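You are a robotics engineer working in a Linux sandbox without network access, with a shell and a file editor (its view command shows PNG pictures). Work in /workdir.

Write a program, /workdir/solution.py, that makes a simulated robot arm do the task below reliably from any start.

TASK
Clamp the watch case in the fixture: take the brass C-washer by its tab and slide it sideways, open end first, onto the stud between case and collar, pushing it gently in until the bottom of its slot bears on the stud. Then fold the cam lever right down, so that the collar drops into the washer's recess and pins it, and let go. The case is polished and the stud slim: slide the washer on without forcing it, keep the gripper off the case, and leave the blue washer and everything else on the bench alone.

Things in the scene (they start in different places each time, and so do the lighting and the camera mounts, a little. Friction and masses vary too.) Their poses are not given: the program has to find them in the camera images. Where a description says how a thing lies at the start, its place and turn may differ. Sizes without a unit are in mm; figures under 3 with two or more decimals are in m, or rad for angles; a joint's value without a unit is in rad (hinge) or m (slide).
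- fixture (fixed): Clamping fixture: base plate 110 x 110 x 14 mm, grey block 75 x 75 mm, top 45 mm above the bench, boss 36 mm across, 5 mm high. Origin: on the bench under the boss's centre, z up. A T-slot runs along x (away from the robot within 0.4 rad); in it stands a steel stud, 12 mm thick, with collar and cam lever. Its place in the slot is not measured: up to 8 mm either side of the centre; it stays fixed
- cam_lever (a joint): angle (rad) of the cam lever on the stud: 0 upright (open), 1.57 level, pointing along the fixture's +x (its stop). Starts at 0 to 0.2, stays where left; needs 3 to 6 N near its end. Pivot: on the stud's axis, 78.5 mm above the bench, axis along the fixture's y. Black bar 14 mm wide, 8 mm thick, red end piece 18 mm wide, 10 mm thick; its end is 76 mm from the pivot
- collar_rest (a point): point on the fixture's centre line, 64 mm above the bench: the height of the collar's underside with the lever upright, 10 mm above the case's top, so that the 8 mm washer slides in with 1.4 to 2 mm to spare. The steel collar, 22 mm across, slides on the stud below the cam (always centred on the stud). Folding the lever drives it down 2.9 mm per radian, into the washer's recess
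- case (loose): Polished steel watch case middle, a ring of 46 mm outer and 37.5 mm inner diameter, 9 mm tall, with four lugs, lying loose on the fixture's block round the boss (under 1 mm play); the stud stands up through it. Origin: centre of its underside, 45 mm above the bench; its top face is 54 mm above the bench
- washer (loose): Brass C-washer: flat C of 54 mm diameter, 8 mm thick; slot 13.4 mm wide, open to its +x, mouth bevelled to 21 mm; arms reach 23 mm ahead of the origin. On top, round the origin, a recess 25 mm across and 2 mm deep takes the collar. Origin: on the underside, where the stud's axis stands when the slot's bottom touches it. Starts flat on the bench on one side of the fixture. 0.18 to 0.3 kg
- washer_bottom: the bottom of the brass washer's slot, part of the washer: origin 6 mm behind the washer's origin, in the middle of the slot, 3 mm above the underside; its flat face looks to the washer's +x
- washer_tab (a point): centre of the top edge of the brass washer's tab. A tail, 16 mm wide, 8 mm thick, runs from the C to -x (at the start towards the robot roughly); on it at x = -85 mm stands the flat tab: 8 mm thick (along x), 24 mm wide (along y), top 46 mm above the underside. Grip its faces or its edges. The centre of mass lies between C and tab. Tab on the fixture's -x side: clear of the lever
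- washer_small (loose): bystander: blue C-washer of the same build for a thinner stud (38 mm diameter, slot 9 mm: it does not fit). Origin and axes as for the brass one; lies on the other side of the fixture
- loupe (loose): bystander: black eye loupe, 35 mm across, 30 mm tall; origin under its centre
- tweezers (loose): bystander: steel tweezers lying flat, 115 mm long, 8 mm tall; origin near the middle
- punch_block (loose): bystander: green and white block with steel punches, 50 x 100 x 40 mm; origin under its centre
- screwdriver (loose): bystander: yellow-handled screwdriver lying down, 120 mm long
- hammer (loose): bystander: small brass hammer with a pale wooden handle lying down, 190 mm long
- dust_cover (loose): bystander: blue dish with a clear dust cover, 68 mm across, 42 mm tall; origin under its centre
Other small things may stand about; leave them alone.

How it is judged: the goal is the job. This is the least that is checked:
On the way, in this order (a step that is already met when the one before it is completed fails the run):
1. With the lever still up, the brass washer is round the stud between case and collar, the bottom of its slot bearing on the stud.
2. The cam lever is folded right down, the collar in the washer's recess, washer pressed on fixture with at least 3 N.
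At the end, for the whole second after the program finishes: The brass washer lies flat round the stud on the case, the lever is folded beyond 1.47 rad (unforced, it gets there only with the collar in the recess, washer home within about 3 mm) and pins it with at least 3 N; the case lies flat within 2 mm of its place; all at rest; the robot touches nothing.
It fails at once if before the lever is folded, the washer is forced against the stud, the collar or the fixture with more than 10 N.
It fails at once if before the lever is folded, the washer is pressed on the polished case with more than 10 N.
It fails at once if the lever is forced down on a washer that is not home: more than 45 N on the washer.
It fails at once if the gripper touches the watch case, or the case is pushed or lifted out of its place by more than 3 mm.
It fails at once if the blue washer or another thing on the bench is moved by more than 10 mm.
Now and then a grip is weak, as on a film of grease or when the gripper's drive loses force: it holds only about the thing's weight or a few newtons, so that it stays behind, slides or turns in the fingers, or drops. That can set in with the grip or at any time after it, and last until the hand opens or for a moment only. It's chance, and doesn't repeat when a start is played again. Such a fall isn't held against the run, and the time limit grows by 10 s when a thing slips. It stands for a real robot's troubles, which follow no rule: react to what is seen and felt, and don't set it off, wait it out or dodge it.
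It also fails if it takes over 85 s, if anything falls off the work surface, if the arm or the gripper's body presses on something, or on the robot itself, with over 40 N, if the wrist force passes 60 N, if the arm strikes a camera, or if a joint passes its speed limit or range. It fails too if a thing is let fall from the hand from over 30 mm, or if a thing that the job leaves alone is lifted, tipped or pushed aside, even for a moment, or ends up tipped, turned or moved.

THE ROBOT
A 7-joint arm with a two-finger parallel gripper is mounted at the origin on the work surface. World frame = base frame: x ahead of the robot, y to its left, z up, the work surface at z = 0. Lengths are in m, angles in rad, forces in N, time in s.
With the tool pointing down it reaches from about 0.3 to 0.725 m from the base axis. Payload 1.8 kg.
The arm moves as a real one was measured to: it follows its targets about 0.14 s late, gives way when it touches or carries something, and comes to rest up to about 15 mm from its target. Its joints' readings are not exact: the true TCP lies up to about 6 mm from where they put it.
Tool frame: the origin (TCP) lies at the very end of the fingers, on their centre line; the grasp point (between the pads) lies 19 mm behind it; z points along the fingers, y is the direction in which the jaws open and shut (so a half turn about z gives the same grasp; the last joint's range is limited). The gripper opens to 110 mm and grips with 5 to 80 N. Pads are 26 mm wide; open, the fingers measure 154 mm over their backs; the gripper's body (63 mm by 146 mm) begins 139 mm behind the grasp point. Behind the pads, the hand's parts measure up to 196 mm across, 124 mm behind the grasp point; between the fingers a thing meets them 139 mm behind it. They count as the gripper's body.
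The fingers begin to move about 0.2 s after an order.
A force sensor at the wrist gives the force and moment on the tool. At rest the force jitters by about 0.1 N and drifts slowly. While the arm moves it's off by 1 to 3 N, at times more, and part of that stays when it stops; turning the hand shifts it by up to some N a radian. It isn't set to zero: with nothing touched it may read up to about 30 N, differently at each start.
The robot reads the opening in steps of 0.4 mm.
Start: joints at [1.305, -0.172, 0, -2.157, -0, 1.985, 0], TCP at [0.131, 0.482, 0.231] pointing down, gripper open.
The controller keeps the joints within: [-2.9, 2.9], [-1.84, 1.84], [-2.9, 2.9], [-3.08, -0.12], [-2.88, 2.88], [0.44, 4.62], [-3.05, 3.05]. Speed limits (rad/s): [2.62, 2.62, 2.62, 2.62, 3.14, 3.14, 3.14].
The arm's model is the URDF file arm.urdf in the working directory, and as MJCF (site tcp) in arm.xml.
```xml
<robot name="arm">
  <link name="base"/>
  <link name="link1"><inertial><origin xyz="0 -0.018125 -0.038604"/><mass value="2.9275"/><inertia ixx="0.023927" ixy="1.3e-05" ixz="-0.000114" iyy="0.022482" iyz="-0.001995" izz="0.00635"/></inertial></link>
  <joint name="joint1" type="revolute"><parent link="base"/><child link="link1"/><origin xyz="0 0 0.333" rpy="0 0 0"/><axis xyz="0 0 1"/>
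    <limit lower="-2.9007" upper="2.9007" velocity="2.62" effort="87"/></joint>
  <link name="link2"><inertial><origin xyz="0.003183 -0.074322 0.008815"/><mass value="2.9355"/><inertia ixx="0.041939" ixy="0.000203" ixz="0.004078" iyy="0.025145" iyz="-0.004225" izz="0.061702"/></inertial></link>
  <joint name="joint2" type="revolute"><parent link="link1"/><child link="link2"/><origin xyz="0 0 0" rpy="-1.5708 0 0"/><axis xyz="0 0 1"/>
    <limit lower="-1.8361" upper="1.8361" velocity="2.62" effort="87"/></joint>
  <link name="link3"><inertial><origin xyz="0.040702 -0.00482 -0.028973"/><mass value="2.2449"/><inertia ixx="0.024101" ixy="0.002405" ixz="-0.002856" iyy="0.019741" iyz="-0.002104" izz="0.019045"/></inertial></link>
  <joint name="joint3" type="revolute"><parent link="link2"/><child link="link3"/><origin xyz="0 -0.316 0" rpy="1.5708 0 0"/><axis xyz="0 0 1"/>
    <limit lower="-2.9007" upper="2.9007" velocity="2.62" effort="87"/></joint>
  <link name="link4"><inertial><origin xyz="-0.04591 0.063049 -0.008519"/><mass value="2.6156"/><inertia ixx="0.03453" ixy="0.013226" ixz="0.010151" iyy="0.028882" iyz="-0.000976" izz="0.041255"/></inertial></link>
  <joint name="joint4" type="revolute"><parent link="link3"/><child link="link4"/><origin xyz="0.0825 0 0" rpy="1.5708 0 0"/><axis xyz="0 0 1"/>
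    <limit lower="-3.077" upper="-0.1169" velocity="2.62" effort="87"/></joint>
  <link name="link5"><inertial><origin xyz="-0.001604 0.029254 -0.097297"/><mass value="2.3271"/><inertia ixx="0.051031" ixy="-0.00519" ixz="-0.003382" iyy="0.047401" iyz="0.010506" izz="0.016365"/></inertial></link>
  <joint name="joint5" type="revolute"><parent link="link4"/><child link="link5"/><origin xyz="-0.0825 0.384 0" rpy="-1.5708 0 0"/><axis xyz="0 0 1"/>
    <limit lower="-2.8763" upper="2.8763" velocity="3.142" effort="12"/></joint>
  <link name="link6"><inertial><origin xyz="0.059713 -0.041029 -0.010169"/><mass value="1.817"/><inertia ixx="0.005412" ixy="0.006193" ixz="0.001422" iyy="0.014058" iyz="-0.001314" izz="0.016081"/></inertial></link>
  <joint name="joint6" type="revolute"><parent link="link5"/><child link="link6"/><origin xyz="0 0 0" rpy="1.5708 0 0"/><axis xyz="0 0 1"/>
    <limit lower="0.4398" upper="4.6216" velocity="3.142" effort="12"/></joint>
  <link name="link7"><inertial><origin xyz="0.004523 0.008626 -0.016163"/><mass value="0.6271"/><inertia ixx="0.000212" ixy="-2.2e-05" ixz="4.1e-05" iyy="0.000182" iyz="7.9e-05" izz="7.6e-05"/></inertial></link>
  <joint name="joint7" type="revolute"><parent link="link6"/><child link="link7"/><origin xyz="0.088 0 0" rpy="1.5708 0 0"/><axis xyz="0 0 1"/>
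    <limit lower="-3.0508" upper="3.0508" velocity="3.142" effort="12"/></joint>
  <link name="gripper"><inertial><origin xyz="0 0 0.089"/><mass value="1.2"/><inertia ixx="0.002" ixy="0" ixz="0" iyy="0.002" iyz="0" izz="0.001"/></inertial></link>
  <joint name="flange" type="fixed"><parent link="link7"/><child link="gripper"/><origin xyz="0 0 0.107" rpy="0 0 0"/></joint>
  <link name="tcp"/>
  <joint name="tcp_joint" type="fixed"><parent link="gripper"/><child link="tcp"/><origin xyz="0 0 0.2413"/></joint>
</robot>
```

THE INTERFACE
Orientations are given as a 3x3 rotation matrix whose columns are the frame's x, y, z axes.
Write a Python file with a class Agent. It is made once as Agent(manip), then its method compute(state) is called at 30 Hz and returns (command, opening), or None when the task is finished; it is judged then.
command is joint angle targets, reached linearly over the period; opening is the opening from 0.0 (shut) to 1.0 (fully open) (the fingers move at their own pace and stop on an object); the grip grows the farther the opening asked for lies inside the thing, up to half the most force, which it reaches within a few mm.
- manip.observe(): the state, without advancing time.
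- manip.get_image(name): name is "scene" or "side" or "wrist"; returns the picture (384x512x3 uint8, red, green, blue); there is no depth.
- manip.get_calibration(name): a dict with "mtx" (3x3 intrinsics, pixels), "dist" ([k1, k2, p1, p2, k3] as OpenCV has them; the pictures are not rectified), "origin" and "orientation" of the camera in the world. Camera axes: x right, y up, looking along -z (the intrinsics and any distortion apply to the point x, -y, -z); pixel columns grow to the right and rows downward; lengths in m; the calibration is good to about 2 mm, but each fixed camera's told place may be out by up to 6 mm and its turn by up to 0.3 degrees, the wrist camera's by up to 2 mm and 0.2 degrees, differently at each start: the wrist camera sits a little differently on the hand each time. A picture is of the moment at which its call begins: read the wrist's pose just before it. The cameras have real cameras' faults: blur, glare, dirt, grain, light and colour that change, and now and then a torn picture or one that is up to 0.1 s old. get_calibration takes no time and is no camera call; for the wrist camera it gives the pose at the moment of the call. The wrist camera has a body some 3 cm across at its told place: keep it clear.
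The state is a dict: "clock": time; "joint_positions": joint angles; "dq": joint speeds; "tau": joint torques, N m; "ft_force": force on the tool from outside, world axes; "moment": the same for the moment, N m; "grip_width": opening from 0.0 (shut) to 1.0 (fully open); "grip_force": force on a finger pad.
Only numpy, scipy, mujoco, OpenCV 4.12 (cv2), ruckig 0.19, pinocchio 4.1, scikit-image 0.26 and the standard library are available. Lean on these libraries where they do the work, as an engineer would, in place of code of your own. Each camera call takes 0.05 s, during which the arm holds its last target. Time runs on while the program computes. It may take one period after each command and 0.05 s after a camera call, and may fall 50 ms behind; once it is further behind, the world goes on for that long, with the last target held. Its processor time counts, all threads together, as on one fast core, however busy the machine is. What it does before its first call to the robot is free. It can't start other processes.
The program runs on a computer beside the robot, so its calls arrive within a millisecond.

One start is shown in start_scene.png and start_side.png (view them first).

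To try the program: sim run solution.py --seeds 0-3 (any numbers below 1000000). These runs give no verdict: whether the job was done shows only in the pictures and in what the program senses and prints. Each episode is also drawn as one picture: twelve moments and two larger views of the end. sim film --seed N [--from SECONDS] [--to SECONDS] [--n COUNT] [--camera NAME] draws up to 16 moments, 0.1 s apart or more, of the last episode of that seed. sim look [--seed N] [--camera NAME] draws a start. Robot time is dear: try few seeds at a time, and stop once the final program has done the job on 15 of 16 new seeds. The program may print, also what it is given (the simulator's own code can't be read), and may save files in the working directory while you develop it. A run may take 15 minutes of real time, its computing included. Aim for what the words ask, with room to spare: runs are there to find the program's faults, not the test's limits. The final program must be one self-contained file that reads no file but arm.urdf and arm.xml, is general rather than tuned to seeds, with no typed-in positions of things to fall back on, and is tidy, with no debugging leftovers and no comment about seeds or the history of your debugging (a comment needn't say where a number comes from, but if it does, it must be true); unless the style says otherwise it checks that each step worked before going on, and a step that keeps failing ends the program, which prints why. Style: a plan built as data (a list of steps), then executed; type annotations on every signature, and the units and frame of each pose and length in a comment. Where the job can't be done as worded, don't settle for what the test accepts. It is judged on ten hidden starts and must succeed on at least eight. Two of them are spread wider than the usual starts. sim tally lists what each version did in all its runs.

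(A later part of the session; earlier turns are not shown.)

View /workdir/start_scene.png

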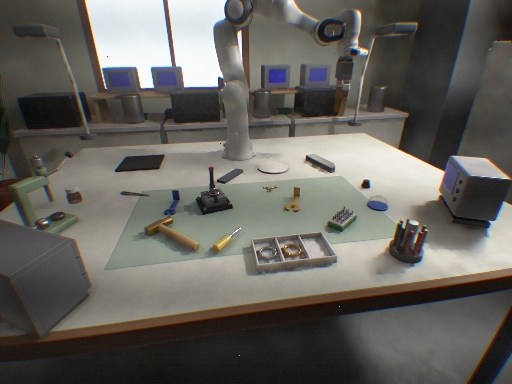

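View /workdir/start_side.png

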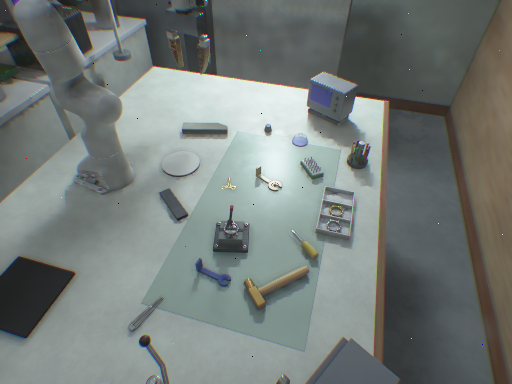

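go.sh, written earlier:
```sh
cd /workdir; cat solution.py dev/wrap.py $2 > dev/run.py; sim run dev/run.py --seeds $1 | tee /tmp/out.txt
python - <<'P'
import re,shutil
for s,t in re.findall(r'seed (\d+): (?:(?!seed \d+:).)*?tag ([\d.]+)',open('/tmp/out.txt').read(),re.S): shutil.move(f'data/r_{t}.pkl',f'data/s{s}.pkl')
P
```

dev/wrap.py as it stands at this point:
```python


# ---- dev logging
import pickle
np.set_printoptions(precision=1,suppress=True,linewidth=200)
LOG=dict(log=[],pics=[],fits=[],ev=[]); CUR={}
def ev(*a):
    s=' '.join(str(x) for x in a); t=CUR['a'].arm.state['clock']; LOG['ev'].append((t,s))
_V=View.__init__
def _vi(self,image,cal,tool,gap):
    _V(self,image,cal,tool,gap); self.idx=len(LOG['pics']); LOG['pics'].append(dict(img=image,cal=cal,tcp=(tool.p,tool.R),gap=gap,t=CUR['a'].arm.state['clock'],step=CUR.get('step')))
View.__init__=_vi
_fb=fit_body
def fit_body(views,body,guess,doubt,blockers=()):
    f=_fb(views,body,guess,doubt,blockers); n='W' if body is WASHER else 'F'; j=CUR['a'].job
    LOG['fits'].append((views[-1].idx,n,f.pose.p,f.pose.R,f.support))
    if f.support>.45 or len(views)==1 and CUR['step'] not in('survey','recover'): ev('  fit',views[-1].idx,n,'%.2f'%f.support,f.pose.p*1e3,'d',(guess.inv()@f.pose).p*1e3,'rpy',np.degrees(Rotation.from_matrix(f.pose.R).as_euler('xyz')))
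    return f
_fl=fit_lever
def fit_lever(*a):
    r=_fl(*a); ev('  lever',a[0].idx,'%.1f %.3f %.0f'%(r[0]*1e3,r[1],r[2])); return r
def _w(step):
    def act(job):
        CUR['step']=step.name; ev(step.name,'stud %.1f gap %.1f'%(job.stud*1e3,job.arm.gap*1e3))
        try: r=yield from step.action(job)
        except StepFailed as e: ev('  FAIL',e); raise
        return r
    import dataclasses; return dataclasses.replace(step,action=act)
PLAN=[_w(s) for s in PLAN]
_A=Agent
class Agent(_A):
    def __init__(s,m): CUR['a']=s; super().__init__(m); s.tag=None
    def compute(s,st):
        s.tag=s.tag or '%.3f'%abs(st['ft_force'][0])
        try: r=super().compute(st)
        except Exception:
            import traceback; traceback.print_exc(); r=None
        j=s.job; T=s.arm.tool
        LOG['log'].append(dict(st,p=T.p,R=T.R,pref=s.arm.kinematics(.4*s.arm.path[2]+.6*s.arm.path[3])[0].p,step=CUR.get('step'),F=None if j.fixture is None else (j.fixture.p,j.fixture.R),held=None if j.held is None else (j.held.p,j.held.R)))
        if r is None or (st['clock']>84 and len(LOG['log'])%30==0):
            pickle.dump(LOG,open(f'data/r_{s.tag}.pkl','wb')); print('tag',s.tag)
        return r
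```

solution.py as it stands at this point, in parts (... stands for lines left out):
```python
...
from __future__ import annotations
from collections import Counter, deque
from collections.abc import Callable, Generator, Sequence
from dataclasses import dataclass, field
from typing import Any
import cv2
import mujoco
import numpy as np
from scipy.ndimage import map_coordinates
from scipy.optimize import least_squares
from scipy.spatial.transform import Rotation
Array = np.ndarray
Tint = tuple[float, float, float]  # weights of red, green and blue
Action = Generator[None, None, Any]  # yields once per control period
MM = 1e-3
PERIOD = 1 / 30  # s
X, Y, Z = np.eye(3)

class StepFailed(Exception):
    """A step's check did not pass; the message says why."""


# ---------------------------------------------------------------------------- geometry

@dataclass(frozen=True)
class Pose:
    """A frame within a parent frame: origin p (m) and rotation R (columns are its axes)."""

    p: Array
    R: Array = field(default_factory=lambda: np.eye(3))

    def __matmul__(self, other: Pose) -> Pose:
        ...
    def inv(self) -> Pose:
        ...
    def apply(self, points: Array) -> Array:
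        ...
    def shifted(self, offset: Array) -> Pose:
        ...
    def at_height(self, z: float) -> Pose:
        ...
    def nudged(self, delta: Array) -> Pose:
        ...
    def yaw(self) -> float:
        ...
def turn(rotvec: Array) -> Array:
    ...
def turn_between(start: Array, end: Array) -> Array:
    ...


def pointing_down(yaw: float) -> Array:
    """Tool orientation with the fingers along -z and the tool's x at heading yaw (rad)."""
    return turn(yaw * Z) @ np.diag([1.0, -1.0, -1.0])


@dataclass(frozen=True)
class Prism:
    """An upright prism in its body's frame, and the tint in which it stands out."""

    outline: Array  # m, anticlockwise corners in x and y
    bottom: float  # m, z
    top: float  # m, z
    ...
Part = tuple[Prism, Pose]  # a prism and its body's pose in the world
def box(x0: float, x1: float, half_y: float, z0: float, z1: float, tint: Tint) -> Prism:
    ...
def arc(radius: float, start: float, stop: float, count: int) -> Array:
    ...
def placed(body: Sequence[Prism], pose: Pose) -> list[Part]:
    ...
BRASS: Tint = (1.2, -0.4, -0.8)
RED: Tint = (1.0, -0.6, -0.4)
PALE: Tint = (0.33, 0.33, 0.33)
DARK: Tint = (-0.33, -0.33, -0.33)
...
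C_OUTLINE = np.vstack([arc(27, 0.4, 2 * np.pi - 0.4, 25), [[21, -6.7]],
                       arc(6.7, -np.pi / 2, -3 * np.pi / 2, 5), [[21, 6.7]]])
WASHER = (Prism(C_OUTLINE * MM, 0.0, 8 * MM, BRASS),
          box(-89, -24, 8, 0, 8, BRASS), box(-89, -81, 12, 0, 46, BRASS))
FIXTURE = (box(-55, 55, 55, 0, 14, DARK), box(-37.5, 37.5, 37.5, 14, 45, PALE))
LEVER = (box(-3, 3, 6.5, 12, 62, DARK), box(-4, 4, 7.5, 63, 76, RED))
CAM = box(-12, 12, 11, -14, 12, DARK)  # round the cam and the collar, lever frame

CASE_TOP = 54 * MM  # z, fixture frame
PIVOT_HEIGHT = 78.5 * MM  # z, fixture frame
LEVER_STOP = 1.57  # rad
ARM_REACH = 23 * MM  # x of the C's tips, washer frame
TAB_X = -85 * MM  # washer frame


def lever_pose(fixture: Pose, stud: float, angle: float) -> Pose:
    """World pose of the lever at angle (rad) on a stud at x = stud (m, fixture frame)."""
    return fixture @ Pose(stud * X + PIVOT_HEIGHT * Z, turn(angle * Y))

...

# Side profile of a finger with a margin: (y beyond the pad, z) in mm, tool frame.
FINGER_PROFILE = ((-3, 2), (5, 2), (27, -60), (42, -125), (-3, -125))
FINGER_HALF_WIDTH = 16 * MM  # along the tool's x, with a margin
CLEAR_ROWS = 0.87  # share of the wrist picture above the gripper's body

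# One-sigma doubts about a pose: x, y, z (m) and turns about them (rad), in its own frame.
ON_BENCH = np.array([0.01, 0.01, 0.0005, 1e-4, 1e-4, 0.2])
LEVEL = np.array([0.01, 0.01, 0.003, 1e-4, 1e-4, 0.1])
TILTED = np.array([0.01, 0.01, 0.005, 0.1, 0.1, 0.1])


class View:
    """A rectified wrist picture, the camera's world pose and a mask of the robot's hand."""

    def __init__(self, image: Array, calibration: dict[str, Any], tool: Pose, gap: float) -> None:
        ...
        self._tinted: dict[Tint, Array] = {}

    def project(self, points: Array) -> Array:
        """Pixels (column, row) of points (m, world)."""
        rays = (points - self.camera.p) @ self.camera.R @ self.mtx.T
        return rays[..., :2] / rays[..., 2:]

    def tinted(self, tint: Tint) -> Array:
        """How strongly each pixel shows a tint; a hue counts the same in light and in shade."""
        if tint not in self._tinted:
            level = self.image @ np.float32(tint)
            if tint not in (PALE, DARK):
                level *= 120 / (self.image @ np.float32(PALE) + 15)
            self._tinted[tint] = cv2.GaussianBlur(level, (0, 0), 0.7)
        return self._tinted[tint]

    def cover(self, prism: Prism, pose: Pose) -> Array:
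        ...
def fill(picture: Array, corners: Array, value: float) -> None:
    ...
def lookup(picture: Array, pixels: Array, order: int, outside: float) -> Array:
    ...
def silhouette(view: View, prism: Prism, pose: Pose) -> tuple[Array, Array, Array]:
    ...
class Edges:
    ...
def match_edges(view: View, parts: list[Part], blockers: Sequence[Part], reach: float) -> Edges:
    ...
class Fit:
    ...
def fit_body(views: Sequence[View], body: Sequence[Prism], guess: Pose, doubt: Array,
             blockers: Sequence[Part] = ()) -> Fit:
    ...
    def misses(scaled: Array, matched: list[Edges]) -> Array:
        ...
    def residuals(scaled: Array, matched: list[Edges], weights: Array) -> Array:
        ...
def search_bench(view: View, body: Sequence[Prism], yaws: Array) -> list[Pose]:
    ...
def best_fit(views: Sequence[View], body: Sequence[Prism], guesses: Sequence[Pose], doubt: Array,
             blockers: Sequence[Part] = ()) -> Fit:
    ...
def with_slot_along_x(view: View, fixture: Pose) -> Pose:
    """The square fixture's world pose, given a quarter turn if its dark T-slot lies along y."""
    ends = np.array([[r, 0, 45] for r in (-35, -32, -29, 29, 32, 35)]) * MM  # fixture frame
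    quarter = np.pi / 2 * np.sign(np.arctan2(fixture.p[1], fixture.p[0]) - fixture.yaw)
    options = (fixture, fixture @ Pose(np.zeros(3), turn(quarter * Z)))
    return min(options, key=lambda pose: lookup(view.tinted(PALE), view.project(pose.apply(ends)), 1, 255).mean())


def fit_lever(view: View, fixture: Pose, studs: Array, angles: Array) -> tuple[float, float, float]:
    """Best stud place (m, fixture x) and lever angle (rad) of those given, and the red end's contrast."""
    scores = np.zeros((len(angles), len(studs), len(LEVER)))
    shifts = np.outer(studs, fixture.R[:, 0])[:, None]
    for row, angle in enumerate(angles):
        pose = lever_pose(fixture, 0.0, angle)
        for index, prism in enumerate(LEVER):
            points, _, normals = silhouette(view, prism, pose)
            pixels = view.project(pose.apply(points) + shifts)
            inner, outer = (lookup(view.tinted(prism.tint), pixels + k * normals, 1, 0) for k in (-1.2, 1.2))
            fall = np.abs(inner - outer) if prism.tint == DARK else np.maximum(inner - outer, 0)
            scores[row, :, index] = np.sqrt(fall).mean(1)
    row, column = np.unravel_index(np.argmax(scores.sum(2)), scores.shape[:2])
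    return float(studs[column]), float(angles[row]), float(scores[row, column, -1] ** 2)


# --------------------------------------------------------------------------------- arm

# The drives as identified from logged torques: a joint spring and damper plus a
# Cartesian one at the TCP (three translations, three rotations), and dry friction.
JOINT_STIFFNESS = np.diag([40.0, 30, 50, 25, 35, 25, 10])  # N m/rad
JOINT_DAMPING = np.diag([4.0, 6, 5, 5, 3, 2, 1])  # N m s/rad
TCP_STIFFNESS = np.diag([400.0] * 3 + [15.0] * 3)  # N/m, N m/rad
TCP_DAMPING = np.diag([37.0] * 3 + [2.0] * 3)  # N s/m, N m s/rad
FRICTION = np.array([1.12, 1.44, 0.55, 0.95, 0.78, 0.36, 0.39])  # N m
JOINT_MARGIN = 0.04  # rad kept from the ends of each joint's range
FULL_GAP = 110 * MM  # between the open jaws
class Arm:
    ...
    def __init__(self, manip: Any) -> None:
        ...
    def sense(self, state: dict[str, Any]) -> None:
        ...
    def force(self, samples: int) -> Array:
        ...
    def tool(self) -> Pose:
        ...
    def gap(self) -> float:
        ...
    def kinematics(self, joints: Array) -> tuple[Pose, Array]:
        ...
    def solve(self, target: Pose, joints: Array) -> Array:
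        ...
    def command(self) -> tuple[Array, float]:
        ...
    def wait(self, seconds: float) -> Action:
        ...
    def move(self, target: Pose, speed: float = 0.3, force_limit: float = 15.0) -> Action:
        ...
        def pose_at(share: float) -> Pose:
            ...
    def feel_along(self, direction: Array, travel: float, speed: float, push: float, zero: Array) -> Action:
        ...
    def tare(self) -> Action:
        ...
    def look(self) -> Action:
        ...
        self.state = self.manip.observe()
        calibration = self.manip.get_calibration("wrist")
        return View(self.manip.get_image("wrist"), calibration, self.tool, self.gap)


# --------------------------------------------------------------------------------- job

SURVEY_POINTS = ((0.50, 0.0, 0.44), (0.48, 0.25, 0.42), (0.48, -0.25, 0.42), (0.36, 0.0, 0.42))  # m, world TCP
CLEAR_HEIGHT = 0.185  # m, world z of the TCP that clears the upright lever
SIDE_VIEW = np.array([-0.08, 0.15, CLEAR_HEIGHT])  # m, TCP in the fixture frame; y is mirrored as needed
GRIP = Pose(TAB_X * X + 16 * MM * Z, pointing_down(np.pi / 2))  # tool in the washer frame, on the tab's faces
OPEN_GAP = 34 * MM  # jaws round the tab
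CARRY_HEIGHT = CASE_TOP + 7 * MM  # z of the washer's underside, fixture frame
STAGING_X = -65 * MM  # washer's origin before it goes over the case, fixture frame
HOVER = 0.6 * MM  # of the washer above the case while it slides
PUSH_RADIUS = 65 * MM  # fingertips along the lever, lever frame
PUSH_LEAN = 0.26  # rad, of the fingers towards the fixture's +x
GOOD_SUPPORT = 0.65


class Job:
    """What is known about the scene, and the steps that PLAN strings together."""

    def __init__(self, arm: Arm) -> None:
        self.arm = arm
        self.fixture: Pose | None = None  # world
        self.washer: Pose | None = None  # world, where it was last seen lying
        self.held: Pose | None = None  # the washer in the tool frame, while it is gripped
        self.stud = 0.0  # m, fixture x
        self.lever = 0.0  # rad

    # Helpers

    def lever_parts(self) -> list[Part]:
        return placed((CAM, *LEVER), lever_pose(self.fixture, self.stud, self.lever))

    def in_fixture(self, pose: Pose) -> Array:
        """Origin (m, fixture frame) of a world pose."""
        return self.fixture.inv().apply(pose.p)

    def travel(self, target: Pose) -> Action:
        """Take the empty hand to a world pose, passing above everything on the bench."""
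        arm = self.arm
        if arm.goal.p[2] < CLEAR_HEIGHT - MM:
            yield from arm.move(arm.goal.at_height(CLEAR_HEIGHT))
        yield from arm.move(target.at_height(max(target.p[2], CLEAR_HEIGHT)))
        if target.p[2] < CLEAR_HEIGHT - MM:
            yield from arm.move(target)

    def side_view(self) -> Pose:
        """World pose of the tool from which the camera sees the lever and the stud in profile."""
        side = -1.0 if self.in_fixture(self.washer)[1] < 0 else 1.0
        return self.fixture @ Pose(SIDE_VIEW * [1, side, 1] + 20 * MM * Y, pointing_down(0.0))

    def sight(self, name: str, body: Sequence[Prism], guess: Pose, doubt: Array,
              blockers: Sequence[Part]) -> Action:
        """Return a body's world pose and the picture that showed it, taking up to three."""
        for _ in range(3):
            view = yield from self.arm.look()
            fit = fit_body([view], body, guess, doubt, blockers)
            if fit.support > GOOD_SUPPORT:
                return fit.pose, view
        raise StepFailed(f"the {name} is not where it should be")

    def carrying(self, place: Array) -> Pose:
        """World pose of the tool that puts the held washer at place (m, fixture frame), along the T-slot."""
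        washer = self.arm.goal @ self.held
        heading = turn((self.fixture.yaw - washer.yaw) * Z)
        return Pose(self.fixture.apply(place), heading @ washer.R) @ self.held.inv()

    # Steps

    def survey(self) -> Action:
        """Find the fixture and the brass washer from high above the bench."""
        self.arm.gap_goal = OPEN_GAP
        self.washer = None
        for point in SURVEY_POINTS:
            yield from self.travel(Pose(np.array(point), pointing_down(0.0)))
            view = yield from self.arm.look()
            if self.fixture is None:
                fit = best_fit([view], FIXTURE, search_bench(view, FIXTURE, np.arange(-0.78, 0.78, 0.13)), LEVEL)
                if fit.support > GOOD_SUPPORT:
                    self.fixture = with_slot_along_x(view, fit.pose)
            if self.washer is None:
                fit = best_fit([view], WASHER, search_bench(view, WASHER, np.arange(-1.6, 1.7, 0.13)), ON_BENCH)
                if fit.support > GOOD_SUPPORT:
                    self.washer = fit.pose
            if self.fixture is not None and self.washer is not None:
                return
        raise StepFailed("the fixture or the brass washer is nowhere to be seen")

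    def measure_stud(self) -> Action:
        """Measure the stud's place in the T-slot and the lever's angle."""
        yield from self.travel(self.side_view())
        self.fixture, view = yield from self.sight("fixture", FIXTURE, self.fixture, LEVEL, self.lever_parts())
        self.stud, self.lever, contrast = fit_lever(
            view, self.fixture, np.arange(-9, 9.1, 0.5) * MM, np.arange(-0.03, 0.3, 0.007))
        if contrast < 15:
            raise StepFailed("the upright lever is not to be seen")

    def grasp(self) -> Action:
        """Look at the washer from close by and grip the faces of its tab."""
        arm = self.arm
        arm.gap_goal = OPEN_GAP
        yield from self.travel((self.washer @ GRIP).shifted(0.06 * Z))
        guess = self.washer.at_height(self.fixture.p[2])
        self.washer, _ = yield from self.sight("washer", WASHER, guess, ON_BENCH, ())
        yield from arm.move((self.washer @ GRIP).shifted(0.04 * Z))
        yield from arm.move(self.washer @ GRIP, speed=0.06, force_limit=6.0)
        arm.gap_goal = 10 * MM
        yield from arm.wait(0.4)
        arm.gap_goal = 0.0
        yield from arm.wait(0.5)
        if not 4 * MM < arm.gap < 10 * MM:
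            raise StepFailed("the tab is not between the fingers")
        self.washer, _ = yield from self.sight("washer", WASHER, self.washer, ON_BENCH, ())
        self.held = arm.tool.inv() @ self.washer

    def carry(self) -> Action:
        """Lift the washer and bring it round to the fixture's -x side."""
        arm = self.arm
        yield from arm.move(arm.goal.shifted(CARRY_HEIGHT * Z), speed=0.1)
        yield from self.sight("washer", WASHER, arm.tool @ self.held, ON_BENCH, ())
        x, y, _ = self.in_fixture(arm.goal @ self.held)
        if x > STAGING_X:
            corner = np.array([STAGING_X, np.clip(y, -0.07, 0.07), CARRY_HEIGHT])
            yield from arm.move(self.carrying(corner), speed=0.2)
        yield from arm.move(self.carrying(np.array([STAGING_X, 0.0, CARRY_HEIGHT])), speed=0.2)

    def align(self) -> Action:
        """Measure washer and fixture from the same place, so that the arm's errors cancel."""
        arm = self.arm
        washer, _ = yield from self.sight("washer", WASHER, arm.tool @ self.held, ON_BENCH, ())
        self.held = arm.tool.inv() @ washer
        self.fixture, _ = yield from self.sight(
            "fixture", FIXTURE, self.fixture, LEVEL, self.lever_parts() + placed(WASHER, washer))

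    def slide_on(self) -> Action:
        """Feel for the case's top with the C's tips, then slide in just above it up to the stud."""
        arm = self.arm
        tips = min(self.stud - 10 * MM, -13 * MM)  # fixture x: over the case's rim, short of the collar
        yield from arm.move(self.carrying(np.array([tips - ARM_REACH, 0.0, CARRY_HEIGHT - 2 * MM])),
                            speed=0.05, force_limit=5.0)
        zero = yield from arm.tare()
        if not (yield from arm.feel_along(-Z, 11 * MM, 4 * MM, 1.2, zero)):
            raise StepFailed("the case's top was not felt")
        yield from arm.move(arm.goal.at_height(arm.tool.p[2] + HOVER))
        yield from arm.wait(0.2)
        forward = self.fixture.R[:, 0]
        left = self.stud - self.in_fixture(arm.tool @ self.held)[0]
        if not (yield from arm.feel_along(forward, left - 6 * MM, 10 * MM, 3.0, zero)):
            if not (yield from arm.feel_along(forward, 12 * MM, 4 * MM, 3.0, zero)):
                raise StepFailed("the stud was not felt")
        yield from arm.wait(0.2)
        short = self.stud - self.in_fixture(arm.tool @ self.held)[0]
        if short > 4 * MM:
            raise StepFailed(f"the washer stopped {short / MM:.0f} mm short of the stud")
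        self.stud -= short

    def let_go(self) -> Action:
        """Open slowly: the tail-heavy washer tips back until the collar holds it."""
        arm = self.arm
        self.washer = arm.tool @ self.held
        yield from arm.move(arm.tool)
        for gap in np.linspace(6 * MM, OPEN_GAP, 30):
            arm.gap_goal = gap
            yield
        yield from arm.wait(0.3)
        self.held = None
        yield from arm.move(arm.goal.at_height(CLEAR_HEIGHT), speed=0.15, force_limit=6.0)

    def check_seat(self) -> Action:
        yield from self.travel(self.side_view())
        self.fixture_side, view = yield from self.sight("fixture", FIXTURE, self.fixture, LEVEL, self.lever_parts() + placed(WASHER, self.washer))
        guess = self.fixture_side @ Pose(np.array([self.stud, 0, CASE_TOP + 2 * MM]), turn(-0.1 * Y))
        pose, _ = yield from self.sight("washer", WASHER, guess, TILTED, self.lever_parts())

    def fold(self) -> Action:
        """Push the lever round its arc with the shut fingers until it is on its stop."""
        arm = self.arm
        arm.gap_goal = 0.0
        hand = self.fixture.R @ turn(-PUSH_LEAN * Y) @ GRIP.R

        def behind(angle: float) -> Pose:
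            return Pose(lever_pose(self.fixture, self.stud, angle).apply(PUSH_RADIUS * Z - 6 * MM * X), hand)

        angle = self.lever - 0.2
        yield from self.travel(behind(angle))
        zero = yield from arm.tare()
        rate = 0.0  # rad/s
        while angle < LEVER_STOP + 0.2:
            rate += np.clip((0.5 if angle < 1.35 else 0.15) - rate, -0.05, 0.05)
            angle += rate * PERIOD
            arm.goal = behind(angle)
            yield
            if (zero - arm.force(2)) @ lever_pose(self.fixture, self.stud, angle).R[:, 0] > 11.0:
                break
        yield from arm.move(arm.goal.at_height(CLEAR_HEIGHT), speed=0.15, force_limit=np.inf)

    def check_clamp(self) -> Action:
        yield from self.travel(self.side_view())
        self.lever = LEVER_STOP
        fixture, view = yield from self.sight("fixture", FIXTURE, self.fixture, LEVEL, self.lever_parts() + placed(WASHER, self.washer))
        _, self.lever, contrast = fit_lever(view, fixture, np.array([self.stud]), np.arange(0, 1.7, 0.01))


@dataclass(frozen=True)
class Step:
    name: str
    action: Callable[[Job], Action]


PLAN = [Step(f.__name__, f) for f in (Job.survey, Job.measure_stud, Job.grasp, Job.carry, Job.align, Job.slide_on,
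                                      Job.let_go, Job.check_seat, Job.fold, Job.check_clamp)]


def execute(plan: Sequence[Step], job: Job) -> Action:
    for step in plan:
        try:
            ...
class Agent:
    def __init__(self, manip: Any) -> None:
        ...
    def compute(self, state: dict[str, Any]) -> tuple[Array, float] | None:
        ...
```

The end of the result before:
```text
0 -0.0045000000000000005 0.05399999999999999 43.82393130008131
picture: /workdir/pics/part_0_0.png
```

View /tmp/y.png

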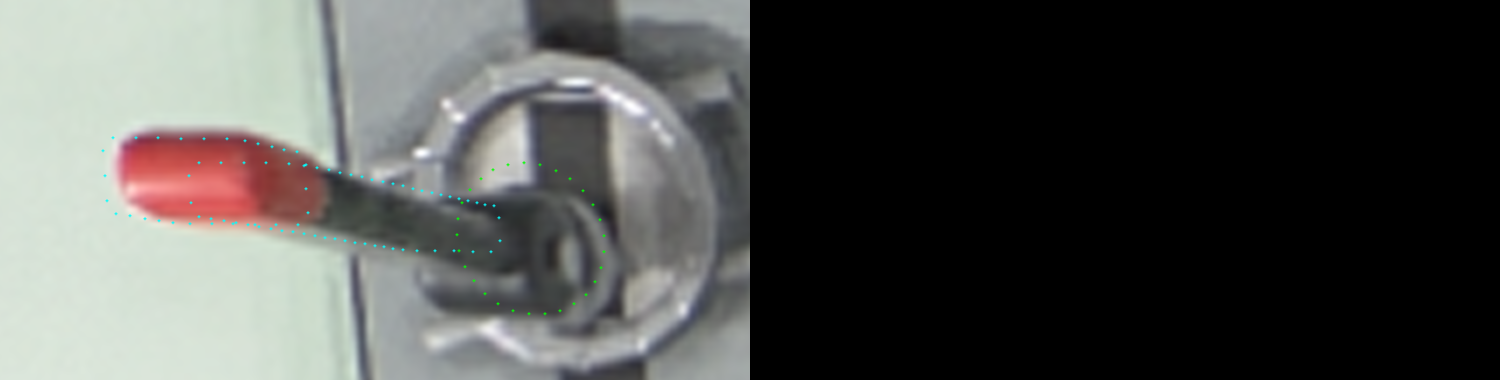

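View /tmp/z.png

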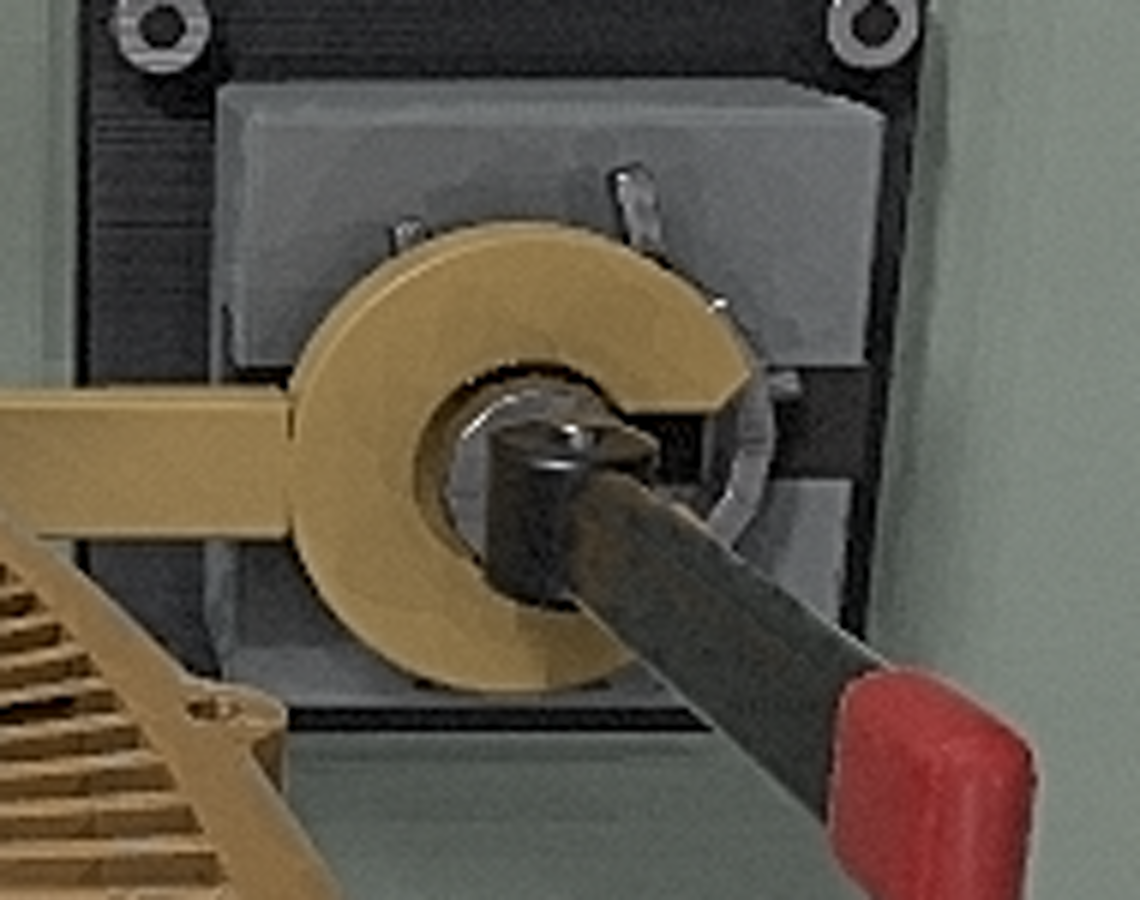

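```bash
cd /workdir; python - <<'E'
s=open('solution.py').read()
a=s.index('def fit_lever('); b=s.index('# --------------------------------------------------------------------------------- arm')
s=s[:a]+'''def fall_across(view: View, tint: Tint, pixels: Array, normals: Array) -> float:
    """How clearly a tint falls off along the normals at the pixels (tint levels)."""
    inner, outer = (lookup(view.tinted(tint), pixels + side * normals, 1, 0) for side in (-1.2, 1.2))
    return float(np.sqrt(np.maximum(inner - outer, 0)).mean() ** 2)


def collar_offset(view: View, washer: Pose) -> tuple[float, float]:
    """Place (m, washer x) of the collar's centre over a washer at a world pose, and its contrast."""
    offsets = np.arange(-4, 14.1, 0.25) * MM
    rim = np.insert(arc(COLLAR_RADIUS, 0.6 * np.pi, 1.25 * np.pi, 25), 2, 10 * MM, axis=1)  # m, washer frame
    contrasts = []
    for offset in offsets:
        pixels = view.project(washer.apply(rim + offset * X))
        inward = view.project(washer.apply(rim * [0.9, 0.9, 1] + offset * X)) - pixels
        contrasts.append(fall_across(view, BRASS, pixels, inward / np.linalg.norm(inward, axis=1, keepdims=True)))
    return float(offsets[np.argmax(contrasts)]), max(contrasts)


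def lever_angle(view: View, fixture: Pose, stud: float) -> tuple[float, float]:
    """Angle (rad) of the lever on a stud at x = stud (m, fixture frame), and its red end's contrast."""
    angles = np.arange(-0.1, 1.75, 0.015)
    contrasts = [fall_across(view, RED, *silhouette(view, LEVER[-1], lever_pose(fixture, stud, angle))[1:])
                 for angle in angles]
    return float(angles[np.argmax(contrasts)]), max(contrasts)


'''+s[b:]
s=s.replace("LEVER_STOP = 1.57  # rad\n","LEVER_STOP = 1.57  # rad\nCOLLAR_RADIUS = 11 * MM\n")
s=s.replace("ON_BENCH = np.array([0.01, 0.01, 0.0005, 1e-4, 1e-4, 0.2])\nLEVEL = np.array([0.01, 0.01, 0.003, 1e-4, 1e-4, 0.1])","LEVEL = np.array([0.01, 0.01, 0.002, 0.0, 0.0, 0.2])")
s=s.replace('''    def tinted(self''','''    def settle(self, pose: Pose, z: float, anchor: float) -> Pose:
        """A world pose moved to height z (m) along the line of sight to the point anchor (m) above it.

        One picture gives a thing's direction well and its distance poorly.
        """
        ray = pose.p + anchor * Z - self.camera.p
        return pose.shifted(ray * (z - pose.p[2]) / ray[2])

    def tinted(self''')
a=s.index('SURVEY_POINTS ='); b=s.index('@dataclass(frozen=True)\nclass Step:')
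s=s[:a]+'''SURVEY_POINTS = ((0.50, 0.0, 0.44), (0.48, 0.25, 0.42), (0.48, -0.25, 0.42), (0.36, 0.0, 0.42))  # m, world TCP
CLEAR_HEIGHT = 0.18  # m, world z of the TCP that clears the upright lever
GRIP = Pose(TAB_X * X + 17 * MM * Z, pointing_down(np.pi / 2))  # tool in the washer frame, on the tab's faces
OPEN_GAP = 34 * MM  # jaws round the tab
CARRY_HEIGHT = CASE_TOP + 8 * MM  # world z of the washer's underside
STAGING_X = -70 * MM  # fixture x of the washer's origin before it goes over the case
TOUCH_X = -16.5 * MM - ARM_REACH  # the same with the C's tips over the case's rim, short of any collar
STUD_RANGE = 8 * MM  # either side of the fixture's origin, along its x
HOVER = 0.7 * MM  # of the washer above the case while it slides
PUSH_RADIUS = 65 * MM  # lever z of the fingertips
PUSH_LEAN = 0.26  # rad, of the fingers towards the fixture's +x
GOOD_SUPPORT = 0.65


class Job:
    """What is known about the scene, and the steps that PLAN strings together."""

    def __init__(self, arm: Arm) -> None:
        self.arm = arm
        self.fixture: Pose | None = None  # world
        self.washer: Pose | None = None  # world, where it was last seen lying
        self.held: Pose | None = None  # the washer in the tool frame, while it is gripped
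        self.stud = 0.0  # m, fixture x
        self.lever = 0.1  # rad

    # Helpers

    def lever_parts(self) -> list[Part]:
        return placed((CAM, *LEVER), lever_pose(self.fixture, self.stud, self.lever))

    def in_fixture(self, pose: Pose) -> Array:
        """Origin (m, fixture frame) of a world pose."""
        return self.fixture.inv().apply(pose.p)

    def travel(self, target: Pose) -> Action:
        """Take the empty hand to a world pose, passing above everything on the bench."""
        arm = self.arm
        if arm.goal.p[2] < CLEAR_HEIGHT - MM:
            yield from arm.move(arm.goal.at_height(CLEAR_HEIGHT))
        yield from arm.move(target.at_height(max(target.p[2], CLEAR_HEIGHT)))
        if target.p[2] < CLEAR_HEIGHT - MM:
            yield from arm.move(target)

    def sight(self, name: str, body: Sequence[Prism], guess: Pose, doubt: Array,
              blockers: Sequence[Part]) -> Action:
        """Return a body's world pose and the picture that showed it, taking up to three."""
        for _ in range(3):
            view = yield from self.arm.look()
            fit = fit_body([view], body, guess, doubt, blockers)
            if fit.support > GOOD_SUPPORT:
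                return fit.pose, view
        raise StepFailed(f"the {name} is not where it should be")

    def sight_washer(self, guess: Pose, blockers: Sequence[Part] = ()) -> Action:
        """Return the world pose of the washer, level at the guess's height, and the picture."""
        pose, view = yield from self.sight("washer", WASHER, guess, LEVEL, blockers)
        return view.settle(pose, guess.p[2], 4 * MM), view

    def sight_fixture(self, washer: Pose) -> Action:
        """Measure the fixture anew, partly hidden by the washer at a world pose; return the picture."""
        pose, view = yield from self.sight("fixture", FIXTURE, self.fixture, LEVEL,
                                           self.lever_parts() + placed(WASHER, washer))
        self.fixture = view.settle(pose, 0.0, CASE_TOP)
        return view

    def check_grip(self, blockers: Sequence[Part] = ()) -> Action:
        """See that the washer still sits in the hand as it did; return the picture."""
        expected = self.arm.tool @ self.held
        washer, view = yield from self.sight_washer(expected, blockers)
        shift = (expected.inv() @ washer).p
        if abs(shift[0]) > 1.5 * MM or abs(shift[1]) > 3 * MM:
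            raise StepFailed("the washer has slipped in the fingers")
        return washer, view

    def bring(self, x: float, y: float, speed: float, force_limit: float) -> Action:
        """Move the held washer level to x, y (m, fixture frame), turned along the T-slot."""
        washer = self.arm.goal @ self.held
        target = Pose(self.fixture.apply(np.array([x, y, washer.p[2]])),
                      turn((self.fixture.yaw - washer.yaw) * Z) @ washer.R)
        yield from self.arm.move(target @ self.held.inv(), speed, force_limit)

    # Steps

    def survey(self) -> Action:
        """Find the fixture and the brass washer from high above the bench."""
        self.arm.gap_goal = OPEN_GAP
        self.washer = None
        for point in SURVEY_POINTS:
            yield from self.travel(Pose(np.array(point), pointing_down(0.0)))
            view = yield from self.arm.look()
            if self.fixture is None:
                fit = best_fit([view], FIXTURE, search_bench(view, FIXTURE, np.arange(-0.78, 0.78, 0.13)), LEVEL)
                if fit.support > GOOD_SUPPORT:
                    self.fixture = with_slot_along_x(view, fit.pose).at_height(0.0)
            if self.washer is None:
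                fit = best_fit([view], WASHER, search_bench(view, WASHER, np.arange(-1.6, 1.7, 0.13)), LEVEL)
                if fit.support > GOOD_SUPPORT:
                    self.washer = view.settle(fit.pose, 0.0, 4 * MM)
            if self.fixture is not None and self.washer is not None:
                return
        raise StepFailed("the fixture or the brass washer is nowhere to be seen")

    def grasp(self) -> Action:
        """Look at the washer from close by and grip the faces of its tab."""
        arm = self.arm
        arm.gap_goal = OPEN_GAP
        yield from self.travel((self.washer @ GRIP).at_height(CLEAR_HEIGHT))
        self.washer, _ = yield from self.sight_washer(self.washer)
        yield from arm.move((self.washer @ GRIP).shifted(45 * MM * Z))
        self.washer, _ = yield from self.sight_washer(self.washer)
        yield from arm.move(self.washer @ GRIP, speed=0.05, force_limit=6.0)
        arm.gap_goal = 10 * MM
        yield from arm.wait(0.4)
        arm.gap_goal = 0.0
        yield from arm.wait(0.4)
        if not 4 * MM < arm.gap < 10 * MM:
            raise StepFailed("the tab is not between the fingers")
        self.washer, _ = yield from self.sight_washer(self.washer)
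        self.held = arm.tool.inv() @ self.washer

    def carry(self) -> Action:
        """Lift the washer and bring it round to the fixture's -x side."""
        arm = self.arm
        yield from arm.move(arm.goal.shifted(CARRY_HEIGHT * Z), speed=0.1)
        yield from self.check_grip()
        x, y, _ = self.in_fixture(arm.goal @ self.held)
        if x > STAGING_X:
            yield from self.bring(STAGING_X, np.clip(y, -0.08, 0.08), 0.2, 8.0)
        yield from self.bring(STAGING_X, 0.0, 0.2, 8.0)

    def align(self) -> Action:
        """Measure washer and fixture from the same place, so that the arm's errors cancel."""
        washer, _ = yield from self.check_grip()
        self.held = self.arm.tool.inv() @ washer
        yield from self.sight_fixture(washer)
        yield from self.bring(TOUCH_X, 0.0, 0.04, 5.0)

    def slide_on(self) -> Action:
        """Feel for the case's top with the C's tips, then slide in just above it up to the stud."""
        arm = self.arm
        zero = yield from arm.tare()
        if not (yield from arm.feel_along(-Z, 13 * MM, 5 * MM, 1.2, zero)):
            raise StepFailed("the case's top was not felt")
        yield from arm.move(arm.goal.at_height(arm.tool.p[2] + HOVER))
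        yield from arm.wait(0.2)
        if not (yield from arm.feel_along(self.fixture.R[:, 0], STUD_RANGE + 4 * MM - TOUCH_X, 8 * MM, 3.0, zero)):
            raise StepFailed("the stud was not felt")
        yield from arm.wait(0.2)
        yield from arm.move(arm.tool)
        self.stud = self.in_fixture(arm.tool @ self.held)[0]
        self.washer, view = yield from self.check_grip(self.lever_parts())
        offset, contrast = collar_offset(view, self.washer)

    def let_go(self) -> Action:
        """Open slowly: the tail-heavy washer tips back until the collar holds it."""
        arm = self.arm
        for gap in np.linspace(6 * MM, OPEN_GAP, 30):
            arm.gap_goal = gap
            yield
        yield from arm.wait(0.3)
        self.held = None
        yield from arm.move(arm.goal.shifted(50 * MM * Z), speed=0.1, force_limit=6.0)

    def check_seat(self) -> Action:
        guess = self.fixture @ Pose(np.array([self.stud, 0, CASE_TOP + 2 * MM]), turn(-0.1 * Y))
        self.washer, view = yield from self.sight("washer", WASHER, guess, TILTED, self.lever_parts())
        offset, contrast = collar_offset(view, self.washer)
        if offset > 2.5 * MM:
            raise StepFailed("not home")

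    def fold(self) -> Action:
        """Push the lever round its arc with the shut fingers until it is on its stop."""
        arm = self.arm
        arm.gap_goal = 0.0
        hand = self.fixture.R @ turn(-PUSH_LEAN * Y) @ GRIP.R

        def behind(angle: float) -> Pose:
            return Pose(lever_pose(self.fixture, self.stud, angle).apply(PUSH_RADIUS * Z - 6 * MM * X), hand)

        angle = -0.2
        yield from arm.move(behind(angle))
        zero = yield from arm.tare()
        rate = 0.0  # rad/s
        while angle < LEVER_STOP + 0.2:
            rate += np.clip((0.5 if angle < 1.35 else 0.15) - rate, -0.05, 0.05)
            angle += rate * PERIOD
            arm.goal = behind(angle)
            yield
            if (zero - arm.force(2)) @ lever_pose(self.fixture, self.stud, angle).R[:, 0] > 11.0:
                break
        yield from arm.move(arm.goal.shifted(40 * MM * Z), speed=0.1, force_limit=np.inf)

    def check_clamp(self) -> Action:
        home = self.fixture @ Pose(np.array([self.stud, 0, CASE_TOP]))
        yield from self.arm.move((home @ GRIP).at_height(0.15))
        self.lever = LEVER_STOP
        view = yield from self.sight_fixture(home)
        self.lever, contrast = lever_angle(view, self.fixture, self.stud)
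        self.washer, view = yield from self.sight("washer", WASHER, home, TILTED, self.lever_parts())
        offset, contrast = collar_offset(view, self.washer)


'''+s[b:]
s=s.replace("Job.measure_stud, ","")
open('solution.py','w').write(s)
w=open('dev/wrap.py').read()
a=w.index('_fl=fit_lever'); b=w.index('def _w(step)')
w=w[:a]+'''_fl=lever_angle
def lever_angle(*a):
    r=_fl(*a); ev('  lever',a[0].idx,'%.3f %.0f'%r); return r
_co=collar_offset
def collar_offset(*a):
    r=_co(*a); ev('  collar',a[0].idx,'%.2f %.0f'%(r[0]*1e3,r[1])); return r
'''+w[b:]
open('dev/wrap.py','w').write(w)
E
bash dev/go.sh 0; python dev/show.py 0 12 50
```

View /tmp/z.png

View /tmp/y.png

```text
seed 0: ran (34.04 s, 0.39 s of it while the program computed)
  peaks (forces smoothed over 0.04 s; joint_speed as a share of its limit): {'wrist_N': 13.58, 'joint_speed': 0.57}
  printed:
    tag 2.986
seed 0 drawn, picture: /workdir/pics/film_18_0.png
1 run
  0.0 survey stud 0.0 gap 110.0
  2.8   fit 0 F 0.95 [ 548.1 -136.7   -2.5] d [-1.3  0.9 -2.5] rpy [  0.    0.  -22.3]
  2.8   fit 0 W 0.98 [ 507.1 -306.8   -2.2] d [ 1.7 -3.4 -2.2] rpy [  0.    0.  -25.8]
  2.8   fit 0 W 0.46 [ 695.8 -359.8  -66.3] d [ 40.7 -17.7 -66.3] rpy [  0.    0.  -53.9]
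  2.8 grasp stud 0.0 gap 33.9
  5.2   fit 1 W 0.97 [ 511.6 -315.2    2.8] d [ 7.9 -6.6  2.8] rpy [  0.    0.  -26.2]
  6.3   fit 2 W 0.82 [ 511.3 -316.9    1.4] d [-0.1 -1.1  1.4] rpy [  0.    0.  -26.1]
  8.7   fit 3 W 0.99 [ 512.5 -317.8    1.9] d [1.2 0.1 1.9] rpy [  0.    0.  -26.1]
  8.7 carry stud 0.0 gap 5.9
 10.0   fit 4 W 0.98 [ 512.3 -317.9   61.2] d [-0.3  0.3  0.2] rpy [  0.    0.1 -25.8]
 11.8 align stud 0.0 gap 5.9
 12.1   fit 5 W 0.94 [ 483.  -108.7   64.8] d [-0.3  2.1  3. ] rpy [ -0.    0.1 -22. ]
 12.4   fit 6 F 0.90 [ 552.  -147.8   -2.5] d [ 7.8 -8.8 -2.5] rpy [  0.    0.  -22.8]
 13.7 slide_on stud 0.0 gap 5.9
 21.9   fit 7 W 0.97 [ 543.8 -142.1   58.4] d [-1.6  1.3  4.2] rpy [ -0.    0.3 -22.8]
 21.9   collar 7 0.75 36
 21.9 let_go stud -6.7 gap 5.9
 24.2 check_seat stud -6.7 gap 33.9
 24.4   fit 8 W 0.80 [ 543.4 -141.8   59.3] d [-1.8  1.4  3.5] rpy [ -2.2  -7.  -23.6]
 24.4   collar 8 2.25 42
 24.4 fold stud -6.7 gap 33.9
 31.2 check_clamp stud -6.7 gap 0.4
 32.4   fit 9 F 0.97 [ 551.7 -145.    -2.5] d [ 0.   1.7 -2.5] rpy [  0.    0.  -22.8]
 32.4   lever 9 1.535 31
 32.7   fit 10 W 0.92 [ 543.8 -141.3   57.4] d [-1.9  2.   3.4] rpy [  1.1   1.7 -23.3]
 32.7   collar 10 -0.25 48
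```

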